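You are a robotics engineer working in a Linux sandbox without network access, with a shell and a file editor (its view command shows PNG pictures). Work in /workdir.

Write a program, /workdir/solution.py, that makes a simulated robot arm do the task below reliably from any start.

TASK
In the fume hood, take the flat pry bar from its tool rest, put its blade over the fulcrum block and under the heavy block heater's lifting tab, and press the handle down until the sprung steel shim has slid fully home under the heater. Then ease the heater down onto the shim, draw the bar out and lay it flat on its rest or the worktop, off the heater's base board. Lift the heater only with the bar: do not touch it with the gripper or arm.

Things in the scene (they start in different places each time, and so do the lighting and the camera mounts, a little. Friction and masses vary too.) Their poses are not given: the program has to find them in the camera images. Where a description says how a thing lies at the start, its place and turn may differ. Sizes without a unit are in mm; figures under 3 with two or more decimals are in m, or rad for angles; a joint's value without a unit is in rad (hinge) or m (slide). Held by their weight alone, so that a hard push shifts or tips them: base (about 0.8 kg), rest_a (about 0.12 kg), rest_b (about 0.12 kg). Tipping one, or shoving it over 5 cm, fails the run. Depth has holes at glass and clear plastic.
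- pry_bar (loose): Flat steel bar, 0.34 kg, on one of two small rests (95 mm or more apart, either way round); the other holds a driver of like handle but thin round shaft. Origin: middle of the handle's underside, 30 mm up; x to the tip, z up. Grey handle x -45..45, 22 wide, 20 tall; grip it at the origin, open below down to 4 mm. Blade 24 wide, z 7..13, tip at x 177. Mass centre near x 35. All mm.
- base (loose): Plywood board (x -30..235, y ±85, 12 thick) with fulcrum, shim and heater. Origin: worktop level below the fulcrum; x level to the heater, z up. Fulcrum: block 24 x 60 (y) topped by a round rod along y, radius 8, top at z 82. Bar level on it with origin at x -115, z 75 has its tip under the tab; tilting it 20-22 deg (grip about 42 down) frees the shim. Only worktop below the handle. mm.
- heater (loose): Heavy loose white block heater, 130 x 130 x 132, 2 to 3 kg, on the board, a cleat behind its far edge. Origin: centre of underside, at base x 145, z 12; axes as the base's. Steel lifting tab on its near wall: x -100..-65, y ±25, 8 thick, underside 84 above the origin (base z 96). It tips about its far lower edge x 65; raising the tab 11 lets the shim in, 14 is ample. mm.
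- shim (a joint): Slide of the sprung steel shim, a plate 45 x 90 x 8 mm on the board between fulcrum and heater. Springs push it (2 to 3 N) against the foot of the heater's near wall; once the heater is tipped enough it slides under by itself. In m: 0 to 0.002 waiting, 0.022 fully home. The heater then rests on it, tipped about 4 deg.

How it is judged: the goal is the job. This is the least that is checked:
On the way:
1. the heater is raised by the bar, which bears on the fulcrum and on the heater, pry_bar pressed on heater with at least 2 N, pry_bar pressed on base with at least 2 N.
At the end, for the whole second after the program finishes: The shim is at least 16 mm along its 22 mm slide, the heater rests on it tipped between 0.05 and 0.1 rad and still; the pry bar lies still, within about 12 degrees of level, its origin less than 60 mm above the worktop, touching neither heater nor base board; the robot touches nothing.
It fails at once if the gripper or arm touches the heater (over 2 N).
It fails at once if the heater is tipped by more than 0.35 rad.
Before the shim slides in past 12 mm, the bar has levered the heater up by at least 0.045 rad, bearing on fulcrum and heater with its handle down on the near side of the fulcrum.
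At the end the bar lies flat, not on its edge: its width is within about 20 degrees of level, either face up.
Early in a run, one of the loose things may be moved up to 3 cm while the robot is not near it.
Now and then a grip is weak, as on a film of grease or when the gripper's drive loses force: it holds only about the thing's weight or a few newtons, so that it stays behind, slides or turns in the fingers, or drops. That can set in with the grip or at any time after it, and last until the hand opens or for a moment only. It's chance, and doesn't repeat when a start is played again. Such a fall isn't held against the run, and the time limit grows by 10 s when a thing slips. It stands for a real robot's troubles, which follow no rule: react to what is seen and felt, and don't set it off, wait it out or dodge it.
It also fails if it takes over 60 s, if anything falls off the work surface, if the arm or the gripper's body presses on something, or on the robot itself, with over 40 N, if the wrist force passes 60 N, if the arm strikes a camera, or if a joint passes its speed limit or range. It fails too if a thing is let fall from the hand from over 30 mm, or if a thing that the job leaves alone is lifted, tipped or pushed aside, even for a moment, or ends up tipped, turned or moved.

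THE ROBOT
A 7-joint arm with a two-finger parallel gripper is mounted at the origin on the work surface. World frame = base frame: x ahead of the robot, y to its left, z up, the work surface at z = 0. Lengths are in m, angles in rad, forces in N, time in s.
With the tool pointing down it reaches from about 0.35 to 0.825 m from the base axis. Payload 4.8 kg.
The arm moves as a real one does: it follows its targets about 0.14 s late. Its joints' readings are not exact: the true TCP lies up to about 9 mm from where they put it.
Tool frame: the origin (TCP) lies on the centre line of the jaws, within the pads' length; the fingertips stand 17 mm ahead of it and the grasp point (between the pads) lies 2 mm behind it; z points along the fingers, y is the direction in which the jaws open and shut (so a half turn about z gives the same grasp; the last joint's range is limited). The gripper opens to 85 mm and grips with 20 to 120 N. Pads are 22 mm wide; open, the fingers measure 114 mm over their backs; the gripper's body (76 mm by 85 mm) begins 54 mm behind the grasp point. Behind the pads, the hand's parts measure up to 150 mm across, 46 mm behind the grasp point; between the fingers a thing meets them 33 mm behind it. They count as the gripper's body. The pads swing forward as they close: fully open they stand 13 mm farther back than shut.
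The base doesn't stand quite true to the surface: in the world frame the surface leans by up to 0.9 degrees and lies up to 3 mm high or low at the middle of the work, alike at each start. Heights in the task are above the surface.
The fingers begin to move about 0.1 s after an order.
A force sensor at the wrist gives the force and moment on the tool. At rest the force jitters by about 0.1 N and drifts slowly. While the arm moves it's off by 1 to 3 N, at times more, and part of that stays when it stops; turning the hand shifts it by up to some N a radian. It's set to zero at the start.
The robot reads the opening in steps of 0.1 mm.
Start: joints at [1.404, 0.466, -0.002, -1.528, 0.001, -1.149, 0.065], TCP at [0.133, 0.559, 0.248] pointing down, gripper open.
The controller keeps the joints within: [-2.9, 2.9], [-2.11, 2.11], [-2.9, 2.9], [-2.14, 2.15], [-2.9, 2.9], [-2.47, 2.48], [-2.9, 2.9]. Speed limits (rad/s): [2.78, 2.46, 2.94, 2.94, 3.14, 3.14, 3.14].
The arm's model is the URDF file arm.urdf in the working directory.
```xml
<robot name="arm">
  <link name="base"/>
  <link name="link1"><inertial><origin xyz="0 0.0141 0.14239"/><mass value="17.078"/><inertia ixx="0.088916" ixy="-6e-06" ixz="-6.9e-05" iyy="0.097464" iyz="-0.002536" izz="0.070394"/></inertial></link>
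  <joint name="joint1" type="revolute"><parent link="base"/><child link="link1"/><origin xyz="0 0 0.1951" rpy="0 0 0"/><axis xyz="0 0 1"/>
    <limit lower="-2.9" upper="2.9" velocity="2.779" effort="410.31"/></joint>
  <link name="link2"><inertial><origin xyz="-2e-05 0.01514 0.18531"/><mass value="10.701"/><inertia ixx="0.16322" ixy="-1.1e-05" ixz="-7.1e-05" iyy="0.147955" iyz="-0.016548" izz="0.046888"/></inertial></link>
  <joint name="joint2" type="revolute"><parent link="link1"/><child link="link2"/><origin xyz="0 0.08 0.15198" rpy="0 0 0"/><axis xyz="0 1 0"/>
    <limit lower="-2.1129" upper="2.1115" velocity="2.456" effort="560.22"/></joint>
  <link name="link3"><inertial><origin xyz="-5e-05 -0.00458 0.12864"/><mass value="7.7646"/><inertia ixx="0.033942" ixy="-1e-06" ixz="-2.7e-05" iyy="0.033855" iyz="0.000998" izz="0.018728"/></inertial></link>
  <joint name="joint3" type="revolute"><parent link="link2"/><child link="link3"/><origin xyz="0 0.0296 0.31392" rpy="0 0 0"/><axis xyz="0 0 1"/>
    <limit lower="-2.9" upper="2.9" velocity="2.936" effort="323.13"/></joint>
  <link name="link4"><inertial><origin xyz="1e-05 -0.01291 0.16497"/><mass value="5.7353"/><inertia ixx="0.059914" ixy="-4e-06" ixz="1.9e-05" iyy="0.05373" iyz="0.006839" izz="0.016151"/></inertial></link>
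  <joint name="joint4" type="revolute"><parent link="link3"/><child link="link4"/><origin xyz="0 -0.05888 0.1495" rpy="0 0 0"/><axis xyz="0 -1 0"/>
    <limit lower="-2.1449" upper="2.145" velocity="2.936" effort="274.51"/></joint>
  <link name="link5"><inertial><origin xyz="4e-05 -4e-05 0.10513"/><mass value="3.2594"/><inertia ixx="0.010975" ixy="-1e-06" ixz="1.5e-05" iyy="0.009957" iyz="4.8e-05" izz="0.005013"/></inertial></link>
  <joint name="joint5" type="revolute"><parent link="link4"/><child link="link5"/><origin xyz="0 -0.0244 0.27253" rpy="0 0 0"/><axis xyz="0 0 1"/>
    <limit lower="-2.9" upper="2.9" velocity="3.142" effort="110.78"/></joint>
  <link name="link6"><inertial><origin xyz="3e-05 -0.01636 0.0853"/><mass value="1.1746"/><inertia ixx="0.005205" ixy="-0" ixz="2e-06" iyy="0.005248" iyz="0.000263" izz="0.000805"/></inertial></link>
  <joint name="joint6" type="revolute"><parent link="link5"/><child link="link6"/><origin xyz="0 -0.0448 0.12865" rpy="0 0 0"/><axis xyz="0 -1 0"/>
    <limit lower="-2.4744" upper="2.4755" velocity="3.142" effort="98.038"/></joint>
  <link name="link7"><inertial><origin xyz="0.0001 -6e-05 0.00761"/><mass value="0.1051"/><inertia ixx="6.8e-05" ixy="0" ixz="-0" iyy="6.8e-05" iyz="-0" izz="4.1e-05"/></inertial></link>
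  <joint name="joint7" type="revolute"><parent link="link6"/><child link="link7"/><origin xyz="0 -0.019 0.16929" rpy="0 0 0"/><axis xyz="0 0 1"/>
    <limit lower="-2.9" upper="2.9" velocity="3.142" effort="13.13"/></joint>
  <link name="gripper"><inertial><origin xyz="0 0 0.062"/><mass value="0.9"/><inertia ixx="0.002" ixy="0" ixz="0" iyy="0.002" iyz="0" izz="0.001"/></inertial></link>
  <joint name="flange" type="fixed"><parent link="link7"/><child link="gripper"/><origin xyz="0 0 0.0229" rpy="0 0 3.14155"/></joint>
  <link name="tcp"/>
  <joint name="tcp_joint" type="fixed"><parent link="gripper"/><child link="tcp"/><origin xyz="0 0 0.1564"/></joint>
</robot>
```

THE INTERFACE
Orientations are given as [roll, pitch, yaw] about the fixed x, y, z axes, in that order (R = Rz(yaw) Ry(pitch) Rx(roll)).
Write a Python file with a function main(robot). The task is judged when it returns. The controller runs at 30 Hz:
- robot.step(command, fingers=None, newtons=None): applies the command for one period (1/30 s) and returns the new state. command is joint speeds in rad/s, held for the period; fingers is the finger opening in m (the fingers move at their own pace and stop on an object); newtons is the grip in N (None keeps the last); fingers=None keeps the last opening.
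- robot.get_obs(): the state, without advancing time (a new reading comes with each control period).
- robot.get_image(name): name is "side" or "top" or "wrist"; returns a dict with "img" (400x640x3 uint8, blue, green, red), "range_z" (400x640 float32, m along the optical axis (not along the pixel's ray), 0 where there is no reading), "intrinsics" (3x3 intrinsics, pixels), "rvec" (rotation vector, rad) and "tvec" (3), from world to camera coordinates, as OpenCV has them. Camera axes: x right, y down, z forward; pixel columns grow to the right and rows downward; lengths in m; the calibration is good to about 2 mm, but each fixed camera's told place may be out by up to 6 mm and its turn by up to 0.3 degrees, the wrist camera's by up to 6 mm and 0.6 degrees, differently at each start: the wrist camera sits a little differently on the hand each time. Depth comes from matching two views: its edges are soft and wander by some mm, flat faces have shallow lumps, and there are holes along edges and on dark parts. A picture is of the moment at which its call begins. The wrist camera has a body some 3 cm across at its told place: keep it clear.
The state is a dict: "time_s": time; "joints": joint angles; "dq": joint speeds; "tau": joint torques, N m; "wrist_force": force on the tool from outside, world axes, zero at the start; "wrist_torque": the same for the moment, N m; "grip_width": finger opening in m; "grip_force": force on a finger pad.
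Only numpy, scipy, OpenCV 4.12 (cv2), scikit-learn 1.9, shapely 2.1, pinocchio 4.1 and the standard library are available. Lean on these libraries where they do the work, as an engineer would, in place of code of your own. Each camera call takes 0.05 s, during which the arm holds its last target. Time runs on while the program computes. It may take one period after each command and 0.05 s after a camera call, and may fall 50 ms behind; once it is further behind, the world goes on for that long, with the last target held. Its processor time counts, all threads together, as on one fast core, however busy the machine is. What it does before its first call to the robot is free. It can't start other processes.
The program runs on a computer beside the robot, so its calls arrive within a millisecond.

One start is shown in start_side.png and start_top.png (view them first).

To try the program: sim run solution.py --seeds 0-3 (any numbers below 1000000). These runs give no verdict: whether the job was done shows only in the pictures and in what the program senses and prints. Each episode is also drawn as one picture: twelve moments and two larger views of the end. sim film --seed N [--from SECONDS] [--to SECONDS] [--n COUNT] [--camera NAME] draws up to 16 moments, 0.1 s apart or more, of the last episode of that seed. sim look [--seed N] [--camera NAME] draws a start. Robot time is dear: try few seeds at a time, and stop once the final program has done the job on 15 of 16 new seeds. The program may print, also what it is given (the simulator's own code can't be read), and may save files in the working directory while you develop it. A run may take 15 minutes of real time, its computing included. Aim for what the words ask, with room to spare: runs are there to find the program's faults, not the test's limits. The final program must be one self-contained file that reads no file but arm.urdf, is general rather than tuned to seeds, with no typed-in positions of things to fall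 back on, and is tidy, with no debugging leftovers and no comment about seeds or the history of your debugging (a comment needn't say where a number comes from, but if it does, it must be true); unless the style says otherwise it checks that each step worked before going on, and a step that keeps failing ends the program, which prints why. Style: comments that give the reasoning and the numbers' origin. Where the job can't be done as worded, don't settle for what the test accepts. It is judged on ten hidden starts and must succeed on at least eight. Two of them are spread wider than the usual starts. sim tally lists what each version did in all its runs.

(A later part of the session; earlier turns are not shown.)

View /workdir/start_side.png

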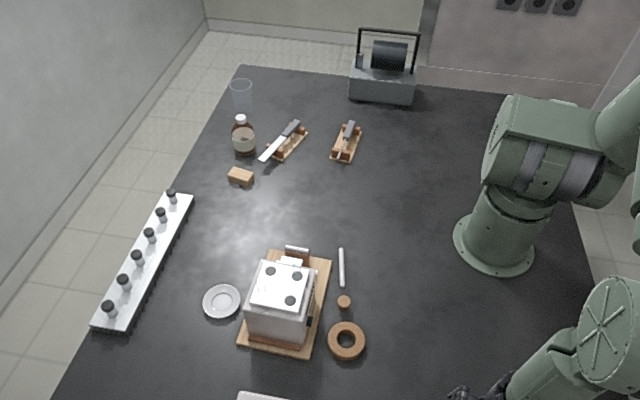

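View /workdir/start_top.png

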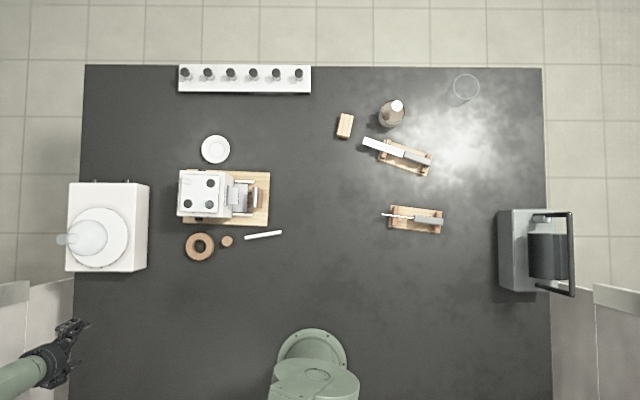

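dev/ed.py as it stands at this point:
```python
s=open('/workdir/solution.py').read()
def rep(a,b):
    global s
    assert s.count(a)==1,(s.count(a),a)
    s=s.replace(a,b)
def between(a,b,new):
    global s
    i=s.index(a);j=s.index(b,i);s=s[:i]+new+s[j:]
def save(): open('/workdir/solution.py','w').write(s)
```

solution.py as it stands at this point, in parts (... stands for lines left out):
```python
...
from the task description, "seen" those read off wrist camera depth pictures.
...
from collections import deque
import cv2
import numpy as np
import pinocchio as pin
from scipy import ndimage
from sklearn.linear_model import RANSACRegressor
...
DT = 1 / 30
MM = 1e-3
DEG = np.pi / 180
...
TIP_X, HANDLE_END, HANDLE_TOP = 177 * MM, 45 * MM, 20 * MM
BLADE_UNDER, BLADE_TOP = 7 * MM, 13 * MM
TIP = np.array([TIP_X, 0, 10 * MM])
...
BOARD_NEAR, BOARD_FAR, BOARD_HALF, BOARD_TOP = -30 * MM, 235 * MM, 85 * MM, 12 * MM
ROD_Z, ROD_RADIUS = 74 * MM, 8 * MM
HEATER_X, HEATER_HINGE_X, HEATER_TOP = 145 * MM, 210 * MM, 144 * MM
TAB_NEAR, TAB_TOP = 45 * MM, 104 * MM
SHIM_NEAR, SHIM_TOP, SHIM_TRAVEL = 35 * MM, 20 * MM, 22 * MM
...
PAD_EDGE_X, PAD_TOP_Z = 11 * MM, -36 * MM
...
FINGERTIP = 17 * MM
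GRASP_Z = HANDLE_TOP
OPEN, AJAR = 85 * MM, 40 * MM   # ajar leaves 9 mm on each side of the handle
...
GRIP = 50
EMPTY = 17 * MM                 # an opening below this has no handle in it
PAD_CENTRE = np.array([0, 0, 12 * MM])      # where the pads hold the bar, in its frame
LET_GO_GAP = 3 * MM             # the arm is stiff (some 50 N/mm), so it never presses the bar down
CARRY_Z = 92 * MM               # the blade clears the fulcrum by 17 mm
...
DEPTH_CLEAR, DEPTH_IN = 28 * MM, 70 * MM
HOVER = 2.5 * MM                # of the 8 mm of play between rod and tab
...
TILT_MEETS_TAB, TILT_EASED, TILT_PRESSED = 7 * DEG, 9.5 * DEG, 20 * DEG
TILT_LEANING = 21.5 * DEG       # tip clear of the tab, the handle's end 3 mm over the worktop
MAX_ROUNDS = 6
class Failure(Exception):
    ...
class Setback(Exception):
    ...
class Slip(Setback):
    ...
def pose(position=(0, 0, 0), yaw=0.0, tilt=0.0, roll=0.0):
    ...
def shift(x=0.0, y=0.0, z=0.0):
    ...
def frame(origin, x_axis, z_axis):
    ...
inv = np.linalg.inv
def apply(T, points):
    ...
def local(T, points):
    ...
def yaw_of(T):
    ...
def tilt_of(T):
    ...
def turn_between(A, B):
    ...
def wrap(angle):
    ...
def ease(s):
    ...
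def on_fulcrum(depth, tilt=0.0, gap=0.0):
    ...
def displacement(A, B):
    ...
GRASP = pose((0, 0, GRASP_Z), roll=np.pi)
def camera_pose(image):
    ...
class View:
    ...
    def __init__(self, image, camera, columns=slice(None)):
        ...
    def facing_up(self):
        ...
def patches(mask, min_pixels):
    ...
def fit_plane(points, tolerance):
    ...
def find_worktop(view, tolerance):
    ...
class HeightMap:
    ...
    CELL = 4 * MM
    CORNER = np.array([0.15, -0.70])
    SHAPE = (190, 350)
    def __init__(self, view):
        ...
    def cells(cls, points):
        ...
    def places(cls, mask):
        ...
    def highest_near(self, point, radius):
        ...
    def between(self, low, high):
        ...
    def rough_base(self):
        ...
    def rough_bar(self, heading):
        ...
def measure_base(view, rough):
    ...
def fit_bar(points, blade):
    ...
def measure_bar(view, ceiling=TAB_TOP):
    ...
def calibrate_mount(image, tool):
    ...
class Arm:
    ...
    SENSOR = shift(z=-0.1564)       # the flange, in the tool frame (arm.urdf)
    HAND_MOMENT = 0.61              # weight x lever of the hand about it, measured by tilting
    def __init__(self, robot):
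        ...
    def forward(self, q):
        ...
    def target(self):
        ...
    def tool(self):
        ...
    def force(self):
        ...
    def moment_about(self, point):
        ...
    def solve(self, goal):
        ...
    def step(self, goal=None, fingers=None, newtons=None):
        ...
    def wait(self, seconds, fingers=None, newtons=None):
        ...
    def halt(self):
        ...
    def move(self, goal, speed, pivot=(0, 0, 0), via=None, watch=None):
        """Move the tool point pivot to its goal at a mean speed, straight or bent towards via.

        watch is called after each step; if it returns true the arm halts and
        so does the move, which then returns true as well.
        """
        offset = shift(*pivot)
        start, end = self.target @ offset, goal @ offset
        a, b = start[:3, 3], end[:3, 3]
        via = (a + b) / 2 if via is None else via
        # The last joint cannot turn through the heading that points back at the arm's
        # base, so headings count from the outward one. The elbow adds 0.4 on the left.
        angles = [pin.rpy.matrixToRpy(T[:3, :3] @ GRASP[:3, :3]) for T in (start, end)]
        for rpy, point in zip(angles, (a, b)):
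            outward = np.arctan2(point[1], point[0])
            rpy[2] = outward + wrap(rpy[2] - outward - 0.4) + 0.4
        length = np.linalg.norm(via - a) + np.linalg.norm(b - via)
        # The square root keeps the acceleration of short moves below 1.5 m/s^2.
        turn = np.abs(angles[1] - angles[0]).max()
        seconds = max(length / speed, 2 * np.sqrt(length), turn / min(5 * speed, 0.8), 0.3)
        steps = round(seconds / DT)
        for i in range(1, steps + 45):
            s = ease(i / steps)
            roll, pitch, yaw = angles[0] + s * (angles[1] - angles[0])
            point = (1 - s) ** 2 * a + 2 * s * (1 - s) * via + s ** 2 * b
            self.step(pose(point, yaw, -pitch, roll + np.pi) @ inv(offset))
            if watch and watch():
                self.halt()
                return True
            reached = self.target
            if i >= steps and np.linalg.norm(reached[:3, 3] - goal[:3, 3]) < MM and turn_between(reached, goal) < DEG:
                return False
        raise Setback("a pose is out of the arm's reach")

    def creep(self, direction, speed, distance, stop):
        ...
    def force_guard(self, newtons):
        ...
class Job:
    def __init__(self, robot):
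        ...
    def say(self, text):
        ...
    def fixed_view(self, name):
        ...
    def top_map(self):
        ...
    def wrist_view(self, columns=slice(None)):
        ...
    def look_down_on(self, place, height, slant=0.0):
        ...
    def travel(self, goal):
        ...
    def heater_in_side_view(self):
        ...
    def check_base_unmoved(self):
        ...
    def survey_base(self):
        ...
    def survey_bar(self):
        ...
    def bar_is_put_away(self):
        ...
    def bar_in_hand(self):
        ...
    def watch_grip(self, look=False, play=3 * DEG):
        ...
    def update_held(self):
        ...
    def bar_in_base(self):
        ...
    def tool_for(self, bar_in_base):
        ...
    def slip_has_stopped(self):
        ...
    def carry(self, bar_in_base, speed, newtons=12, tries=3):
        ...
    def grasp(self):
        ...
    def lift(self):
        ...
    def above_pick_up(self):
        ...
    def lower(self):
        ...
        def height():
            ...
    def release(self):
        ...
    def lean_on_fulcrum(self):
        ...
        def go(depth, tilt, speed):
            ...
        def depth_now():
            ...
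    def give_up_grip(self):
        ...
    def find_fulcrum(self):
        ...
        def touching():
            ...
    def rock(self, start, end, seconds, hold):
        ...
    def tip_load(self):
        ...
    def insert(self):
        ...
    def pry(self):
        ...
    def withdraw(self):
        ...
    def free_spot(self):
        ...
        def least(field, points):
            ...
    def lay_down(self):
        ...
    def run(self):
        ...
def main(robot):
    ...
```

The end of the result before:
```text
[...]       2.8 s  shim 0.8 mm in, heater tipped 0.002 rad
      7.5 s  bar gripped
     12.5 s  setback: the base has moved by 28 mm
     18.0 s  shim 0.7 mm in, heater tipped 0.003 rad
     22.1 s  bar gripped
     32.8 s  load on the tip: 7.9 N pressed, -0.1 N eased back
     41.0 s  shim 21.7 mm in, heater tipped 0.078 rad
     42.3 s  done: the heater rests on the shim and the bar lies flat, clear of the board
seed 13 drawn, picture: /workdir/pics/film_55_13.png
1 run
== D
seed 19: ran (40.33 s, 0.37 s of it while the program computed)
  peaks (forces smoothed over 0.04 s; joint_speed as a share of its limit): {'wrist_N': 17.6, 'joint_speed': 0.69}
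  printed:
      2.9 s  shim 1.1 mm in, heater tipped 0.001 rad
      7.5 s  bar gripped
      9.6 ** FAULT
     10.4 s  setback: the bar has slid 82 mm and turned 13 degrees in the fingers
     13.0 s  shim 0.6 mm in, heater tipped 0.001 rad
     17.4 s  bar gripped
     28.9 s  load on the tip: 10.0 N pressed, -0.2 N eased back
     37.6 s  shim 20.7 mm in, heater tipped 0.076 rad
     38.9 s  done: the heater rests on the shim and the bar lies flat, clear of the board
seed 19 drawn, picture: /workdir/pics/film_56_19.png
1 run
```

```bash
cd /workdir; python - <<'E'
import sys;sys.path.insert(0,'dev')
from ed import *
rep('''        # The square root keeps the acceleration of short moves below 1.5 m/s^2.
        turn = np.abs(angles[1] - angles[0]).max()
''','''        turn = np.abs(angles[1] - angles[0]).max()
        # The square root keeps the acceleration of short moves below 1.5 m/s^2.
''')
save()
E
sim run solution.py --seeds 100-107
```

```text
seed 100: ran (30.99 s, 0.07 s of it while the program computed)
  peaks (forces smoothed over 0.04 s; joint_speed as a share of its limit): {'wrist_N': 12.6, 'joint_speed': 0.66}
  printed:
      3.4 s  shim 0.6 mm in, heater tipped 0.000 rad
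      7.8 s  bar gripped
     19.6 s  load on the tip: 9.8 N pressed, -0.4 N eased back
     28.2 s  shim 21.0 mm in, heater tipped 0.075 rad
     29.6 s  done: the heater rests on the shim and the bar lies flat, clear of the board
seed 101: ran (29.93 s, 0.13 s of it while the program computed)
  peaks (forces smoothed over 0.04 s; joint_speed as a share of its limit): {'wrist_N': 15.31, 'joint_speed': 0.69}
  printed:
      2.8 s  shim 0.3 mm in, heater tipped 0.001 rad
      7.2 s  bar gripped
     18.9 s  load on the tip: 11.5 N pressed, 1.1 N eased back
     27.2 s  shim 20.9 mm in, heater tipped 0.076 rad
     28.6 s  done: the heater rests on the shim and the bar lies flat, clear of the board
seed 102: ran (29.83 s, 0.2 s of it while the program computed)
  peaks (forces smoothed over 0.04 s; joint_speed as a share of its limit): {'wrist_N': 18.63, 'joint_speed': 0.55}
  printed:
      3.2 s  shim 0.7 mm in, heater tipped 0.001 rad
      7.3 s  bar gripped
     18.2 s  load on the tip: 15.0 N pressed, 0.3 N eased back
     27.0 s  shim 21.4 mm in, heater tipped 0.076 rad
     28.5 s  done: the heater rests on the shim and the bar lies flat, clear of the board
seed 103: ran (30.63 s, 0.23 s of it while the program computed)
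  peaks (forces smoothed over 0.04 s; joint_speed as a share of its limit): {'wrist_N': 15.22, 'joint_speed': 0.65}
  printed:
      3.0 s  shim 0.9 mm in, heater tipped -0.001 rad
      7.5 s  bar gripped
     19.4 s  load on the tip: 15.8 N pressed, 1.5 N eased back
     27.9 s  shim 21.2 mm in, heater tipped 0.074 rad
     29.3 s  done: the heater rests on the shim and the bar lies flat, clear of the board
seed 104: ran (29.25 s, 0.22 s of it while the program computed)
  peaks (forces smoothed over 0.04 s; joint_speed as a share of its limit): {'wrist_N': 15.69, 'joint_speed': 0.63}
  printed:
      3.1 s  shim 1.0 mm in, heater tipped 0.000 rad
      7.1 s  bar gripped
     17.4 s  load on the tip: 15.8 N pressed, -0.4 N eased back
     26.4 s  shim 20.9 mm in, heater tipped 0.075 rad
     27.9 s  done: the heater rests on the shim and the bar lies flat, clear of the board
seed 105: ran (37.28 s, 0.38 s of it while the program computed)
  peaks (forces smoothed over 0.04 s; joint_speed as a share of its limit): {'wrist_N': 28.26, 'joint_speed': 0.7}
  printed:
      2.8 s  shim 1.4 mm in, heater tipped 0.001 rad
      7.1 s  bar gripped
      7.2 s  setback: the grip has lost its force
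     10.1 s  shim 0.5 mm in, heater tipped 0.001 rad
     14.3 s  bar gripped
     25.1 s  load on the tip: 10.7 N pressed, 0.4 N eased back
     34.4 s  shim 21.9 mm in, heater tipped 0.076 rad
     35.9 s  done: the heater rests on the shim and the bar lies flat, clear of the board
seed 106: ran (31.42 s, 0.21 s of it while the program computed)
  peaks (forces smoothed over 0.04 s; joint_speed as a share of its limit): {'wrist_N': 14.19, 'joint_speed': 0.67}
  printed:
      3.2 s  shim 1.2 mm in, heater tipped -0.000 rad
      7.6 s  bar gripped
     19.0 s  load on the tip: 11.3 N pressed, 0.7 N eased back
     28.7 s  shim 21.9 mm in, heater tipped 0.075 rad
     30.1 s  done: the heater rests on the shim and the bar lies flat, clear of the board
seed 107: ran (30.37 s, 0.2 s of it while the program computed)
  peaks (forces smoothed over 0.04 s; joint_speed as a share of its limit): {'wrist_N': 14.39, 'joint_speed': 0.74}
  printed:
      3.0 s  shim 1.0 mm in, heater tipped -0.000 rad
      7.3 s  bar gripped
     18.6 s  load on the tip: 13.3 N pressed, 0.3 N eased back
     27.5 s  shim 20.7 mm in, heater tipped 0.074 rad
     29.0 s  done: the heater rests on the shim and the bar lies flat, clear of the board
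seed 100 drawn, picture: /workdir/pics/film_64_100.png
seed 101 drawn, picture: /workdir/pics/film_64_101.png
seed 102 drawn, picture: /workdir/pics/film_64_102.png
seed 103 drawn, picture: /workdir/pics/film_64_103.png
seed 104 drawn, picture: /workdir/pics/film_64_104.png
seed 105 drawn, picture: /workdir/pics/film_64_105.png
seed 106 drawn, picture: /workdir/pics/film_64_106.png
seed 107 drawn, picture: /workdir/pics/film_64_107.png
8 run
```

```bash
cd /workdir; sim run solution.py --seeds 108-115; python - <<'E'
import cv2,glob,numpy as np
for name,rng in (('m.png',range(100,108)),('w.png',range(108,116))):
    out=[]
    for s in rng:
        im=cv2.imread(sorted(glob.glob(f'pics/film_*_{s}.png'))[-1])
        first=im[0:225,0:300];last=im[450:675,900:1200];end=cv2.resize(im[675:],(1200*3//5,270))
        a=cv2.resize(np.vstack([first[10:200,20:260],last[10:200,20:260]]),(240,380));end=cv2.resize(im[675:,],(760,380))
        t=np.hstack([cv2.resize(first[20:215,20:240],(400,355)),cv2.resize(last[20:215,20:240],(400,355)),cv2.resize(im[675:,:600],(200,355))])
        cv2.putText(t,str(s),(5,25),0,.8,(0,255,255),2);out.append(t)
    cv2.imwrite(name,np.vstack([np.hstack(out[i:i+2]) for i in range(0,8,2)]))
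E
```

View /workdir/m.png

View /workdir/w.png

```text
seed 108: ran (30.42 s, 0.1 s of it while the program computed)
  peaks (forces smoothed over 0.04 s; joint_speed as a share of its limit): {'wrist_N': 14.29, 'joint_speed': 0.62}
  printed:
      3.0 s  shim 1.4 mm in, heater tipped 0.001 rad
      7.4 s  bar gripped
     19.3 s  load on the tip: 11.1 N pressed, -0.0 N eased back
     27.8 s  shim 21.3 mm in, heater tipped 0.076 rad
     29.1 s  done: the heater rests on the shim and the bar lies flat, clear of the board
seed 109: ran (30.3 s, 0.22 s of it while the program computed)
  peaks (forces smoothed over 0.04 s; joint_speed as a share of its limit): {'wrist_N': 13.76, 'joint_speed': 0.67}
  printed:
      2.7 s  shim 0.6 mm in, heater tipped -0.000 rad
      7.1 s  bar gripped
     18.6 s  load on the tip: 10.7 N pressed, 0.9 N eased back
     27.5 s  shim 21.0 mm in, heater tipped 0.074 rad
     28.9 s  done: the heater rests on the shim and the bar lies flat, clear of the board
seed 110: ran (30.17 s, 0.26 s of it while the program computed)
  peaks (forces smoothed over 0.04 s; joint_speed as a share of its limit): {'wrist_N': 15.5, 'joint_speed': 0.63}
  printed:
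      3.1 s  shim 0.4 mm in, heater tipped 0.002 rad
      7.4 s  bar gripped
     18.6 s  load on the tip: 12.6 N pressed, 0.9 N eased back
     27.5 s  shim 20.9 mm in, heater tipped 0.078 rad
     28.8 s  done: the heater rests on the shim and the bar lies flat, clear of the board
seed 111: ran (31.37 s, 0.12 s of it while the program computed)
  peaks (forces smoothed over 0.04 s; joint_speed as a share of its limit): {'wrist_N': 12.82, 'joint_speed': 0.7}
  printed:
      3.6 s  shim 1.6 mm in, heater tipped 0.003 rad
      8.0 s  bar gripped
     19.9 s  load on the tip: 10.9 N pressed, 0.9 N eased back
     28.6 s  shim 21.3 mm in, heater tipped 0.079 rad
     30.0 s  done: the heater rests on the shim and the bar lies flat, clear of the board
seed 112: ran (31.49 s, 0.19 s of it while the program computed)
  peaks (forces smoothed over 0.04 s; joint_speed as a share of its limit): {'wrist_N': 28.77, 'joint_speed': 0.57}
  printed:
      3.0 s  shim 0.4 mm in, heater tipped 0.002 rad
      7.3 s  bar gripped
     18.6 s  load on the tip: 11.8 N pressed, -0.3 N eased back
     28.5 s  shim 21.2 mm in, heater tipped 0.077 rad
     30.1 s  done: the heater rests on the shim and the bar lies flat, clear of the board
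seed 113: ran (37.99 s, 0.07 s of it while the program computed)
  peaks (forces smoothed over 0.04 s; joint_speed as a share of its limit): {'wrist_N': 14.47, 'joint_speed': 0.58}
  printed:
      2.9 s  shim 0.8 mm in, heater tipped -0.001 rad
      7.2 s  bar gripped
     16.4 s  setback: the bar has slid 3 mm and turned 0 degrees in the fingers
     23.2 s  shim 21.3 mm in, heater tipped 0.074 rad
     26.8 s  bar gripped
     35.4 s  shim 21.1 mm in, heater tipped 0.074 rad
     36.6 s  done: the heater rests on the shim and the bar lies flat, clear of the board
seed 114: ran (39.38 s, 0.07 s of it while the program computed)
  peaks (forces smoothed over 0.04 s; joint_speed as a share of its limit): {'wrist_N': 23.55, 'joint_speed': 0.74}
  printed:
      2.9 s  shim -0.1 mm in, heater tipped -0.001 rad
      7.2 s  bar gripped
      7.8 s  setback: the bar has slid 3 mm and turned 1 degrees in the fingers
     12.1 s  shim 0.7 mm in, heater tipped -0.001 rad
     16.4 s  bar gripped
     27.7 s  load on the tip: 9.8 N pressed, -1.0 N eased back
     36.8 s  shim 20.7 mm in, heater tipped 0.074 rad
     38.0 s  done: the heater rests on the shim and the bar lies flat, clear of the board
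seed 115: ran (39.64 s, 0.34 s of it while the program computed)
  peaks (forces smoothed over 0.04 s; joint_speed as a share of its limit): {'wrist_N': 15.33, 'joint_speed': 0.74}
  printed:
      2.9 s  shim 0.7 mm in, heater tipped -0.002 rad
      7.3 s  bar gripped
      9.0 s  setback: the bar has left the fingers
     11.8 s  shim 0.7 mm in, heater tipped -0.002 rad
     16.0 s  bar gripped
     18.0 s  the bar has slid 3 mm and turned 5 degrees in the fingers, but it holds again
     28.0 s  load on the tip: 14.0 N pressed, 0.3 N eased back
     36.8 s  shim 21.2 mm in, heater tipped 0.072 rad
     38.2 s  done: the heater rests on the shim and the bar lies flat, clear of the board
seed 108 drawn, picture: /workdir/pics/film_72_108.png
seed 109 drawn, picture: /workdir/pics/film_72_109.png
seed 110 drawn, picture: /workdir/pics/film_72_110.png
seed 111 drawn, picture: /workdir/pics/film_72_111.png
seed 112 drawn, picture: /workdir/pics/film_72_112.png
seed 113 drawn, picture: /workdir/pics/film_72_113.png
seed 114 drawn, picture: /workdir/pics/film_72_114.png
seed 115 drawn, picture: /workdir/pics/film_72_115.png
8 run
```

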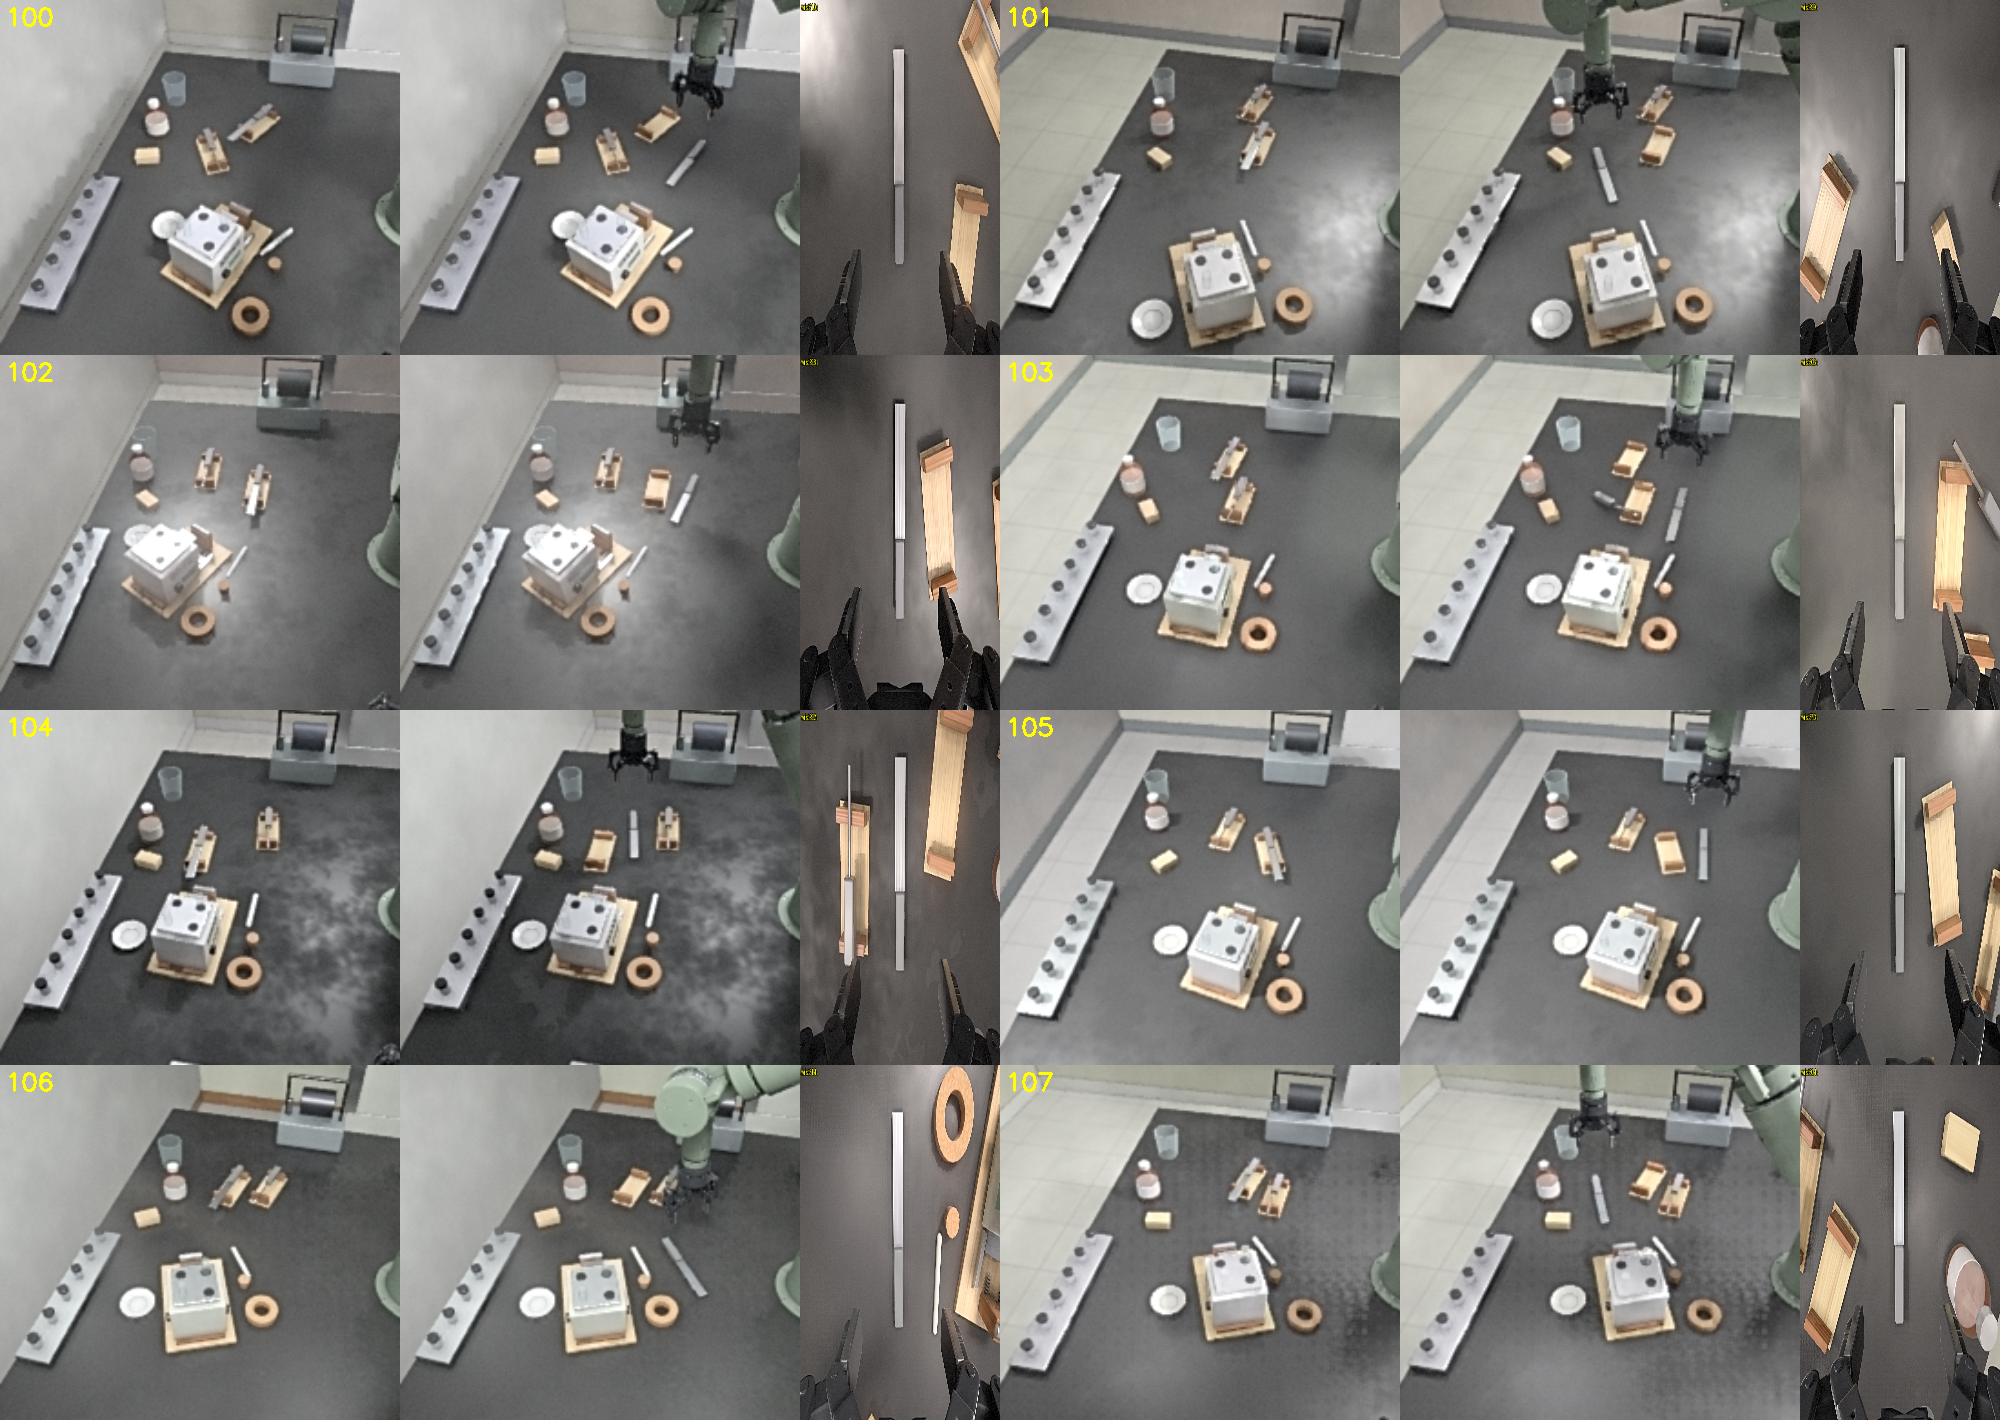

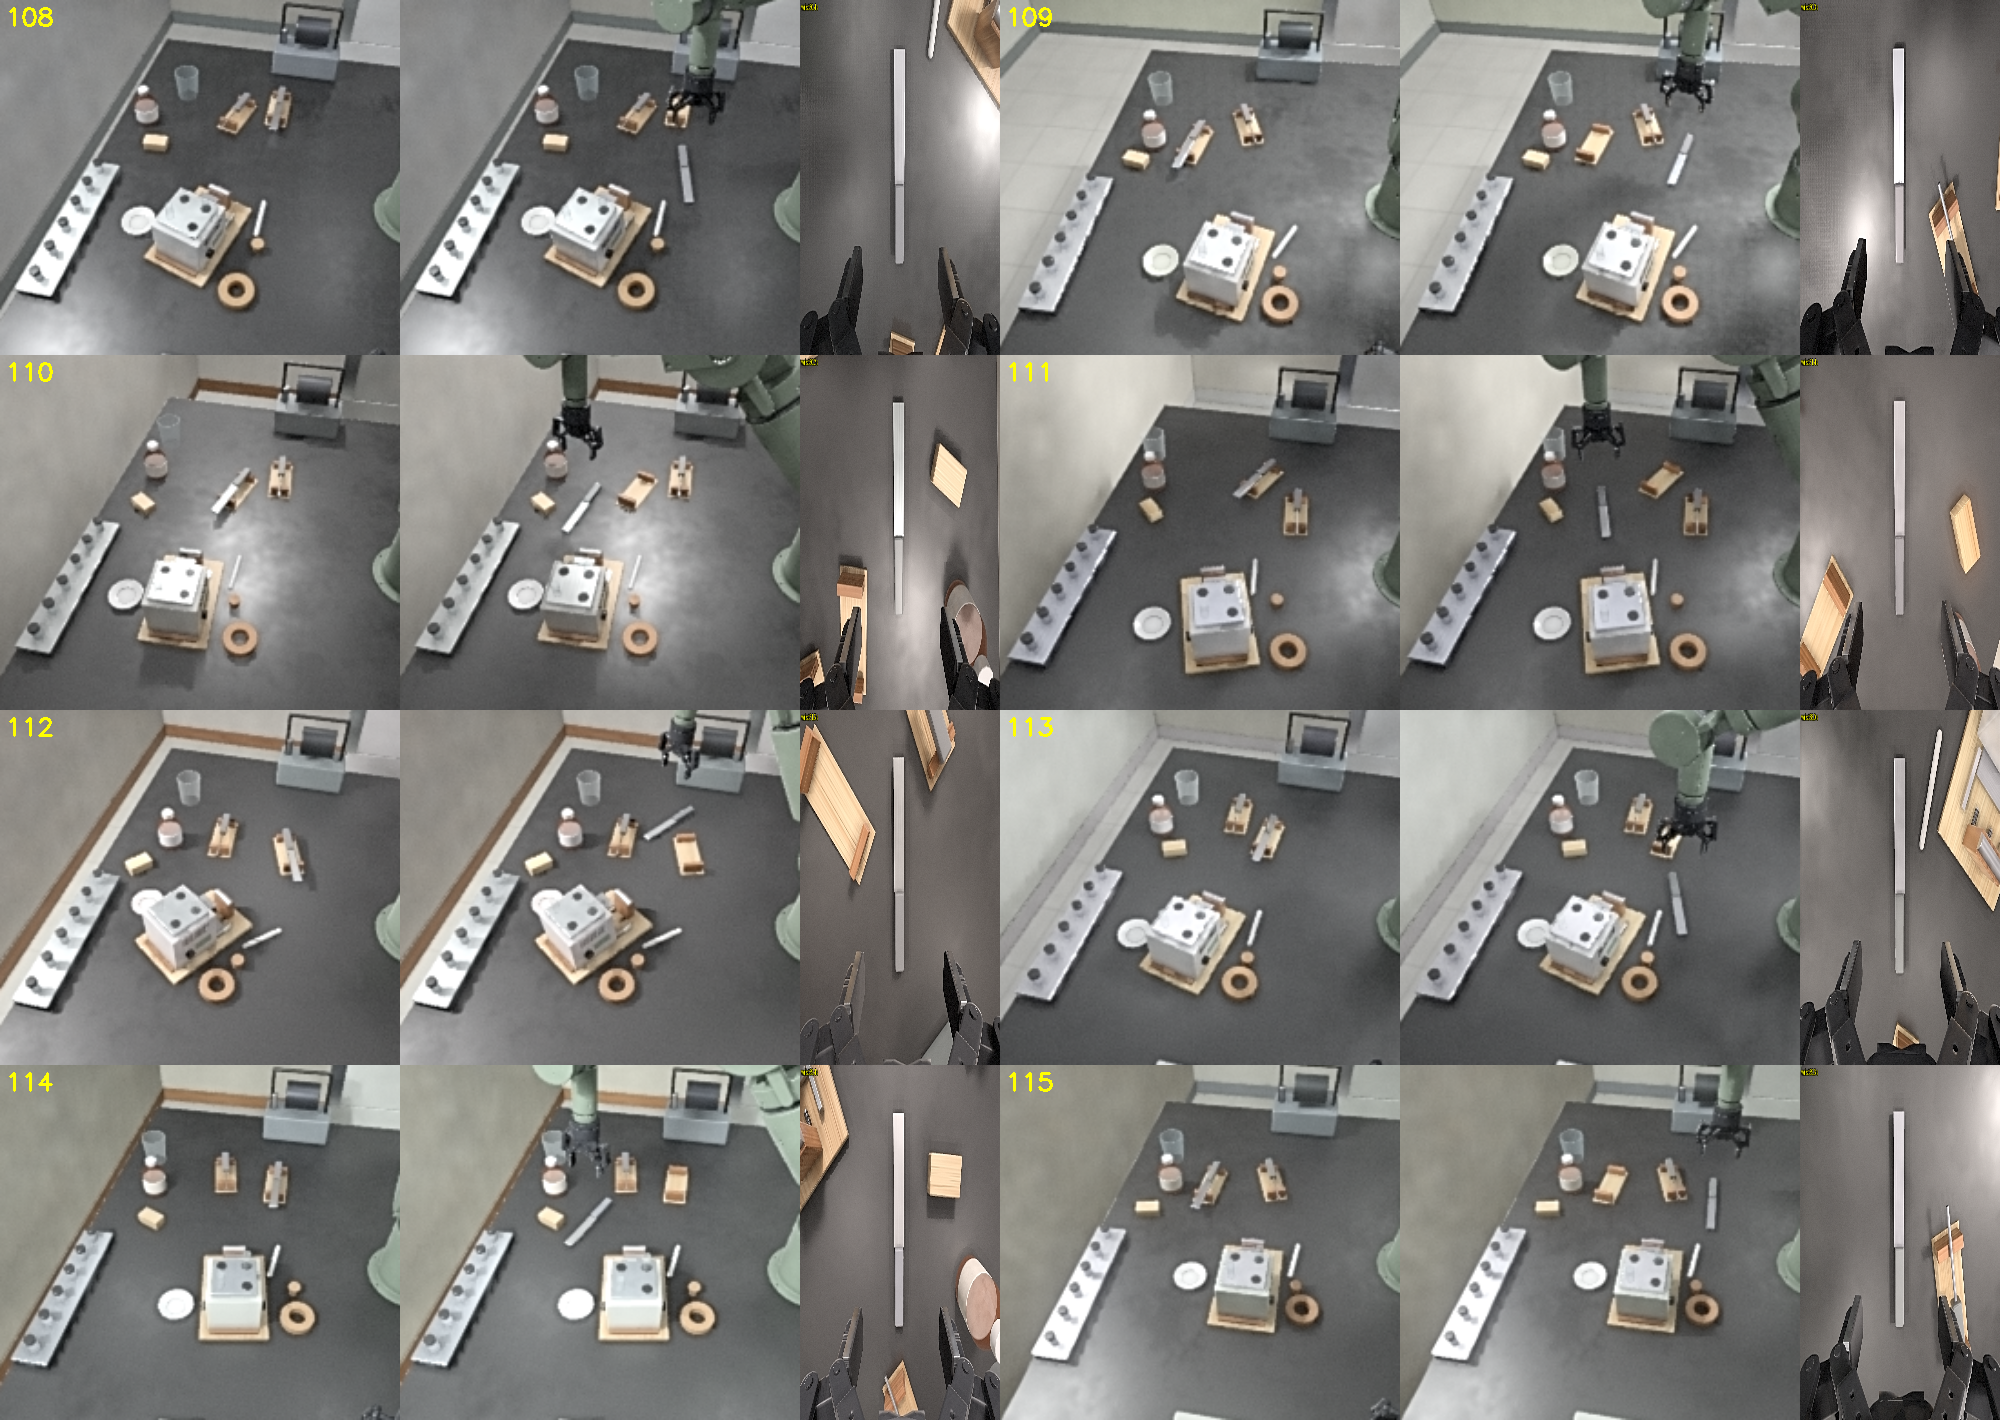

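View /workdir/pics/film_64_103.png

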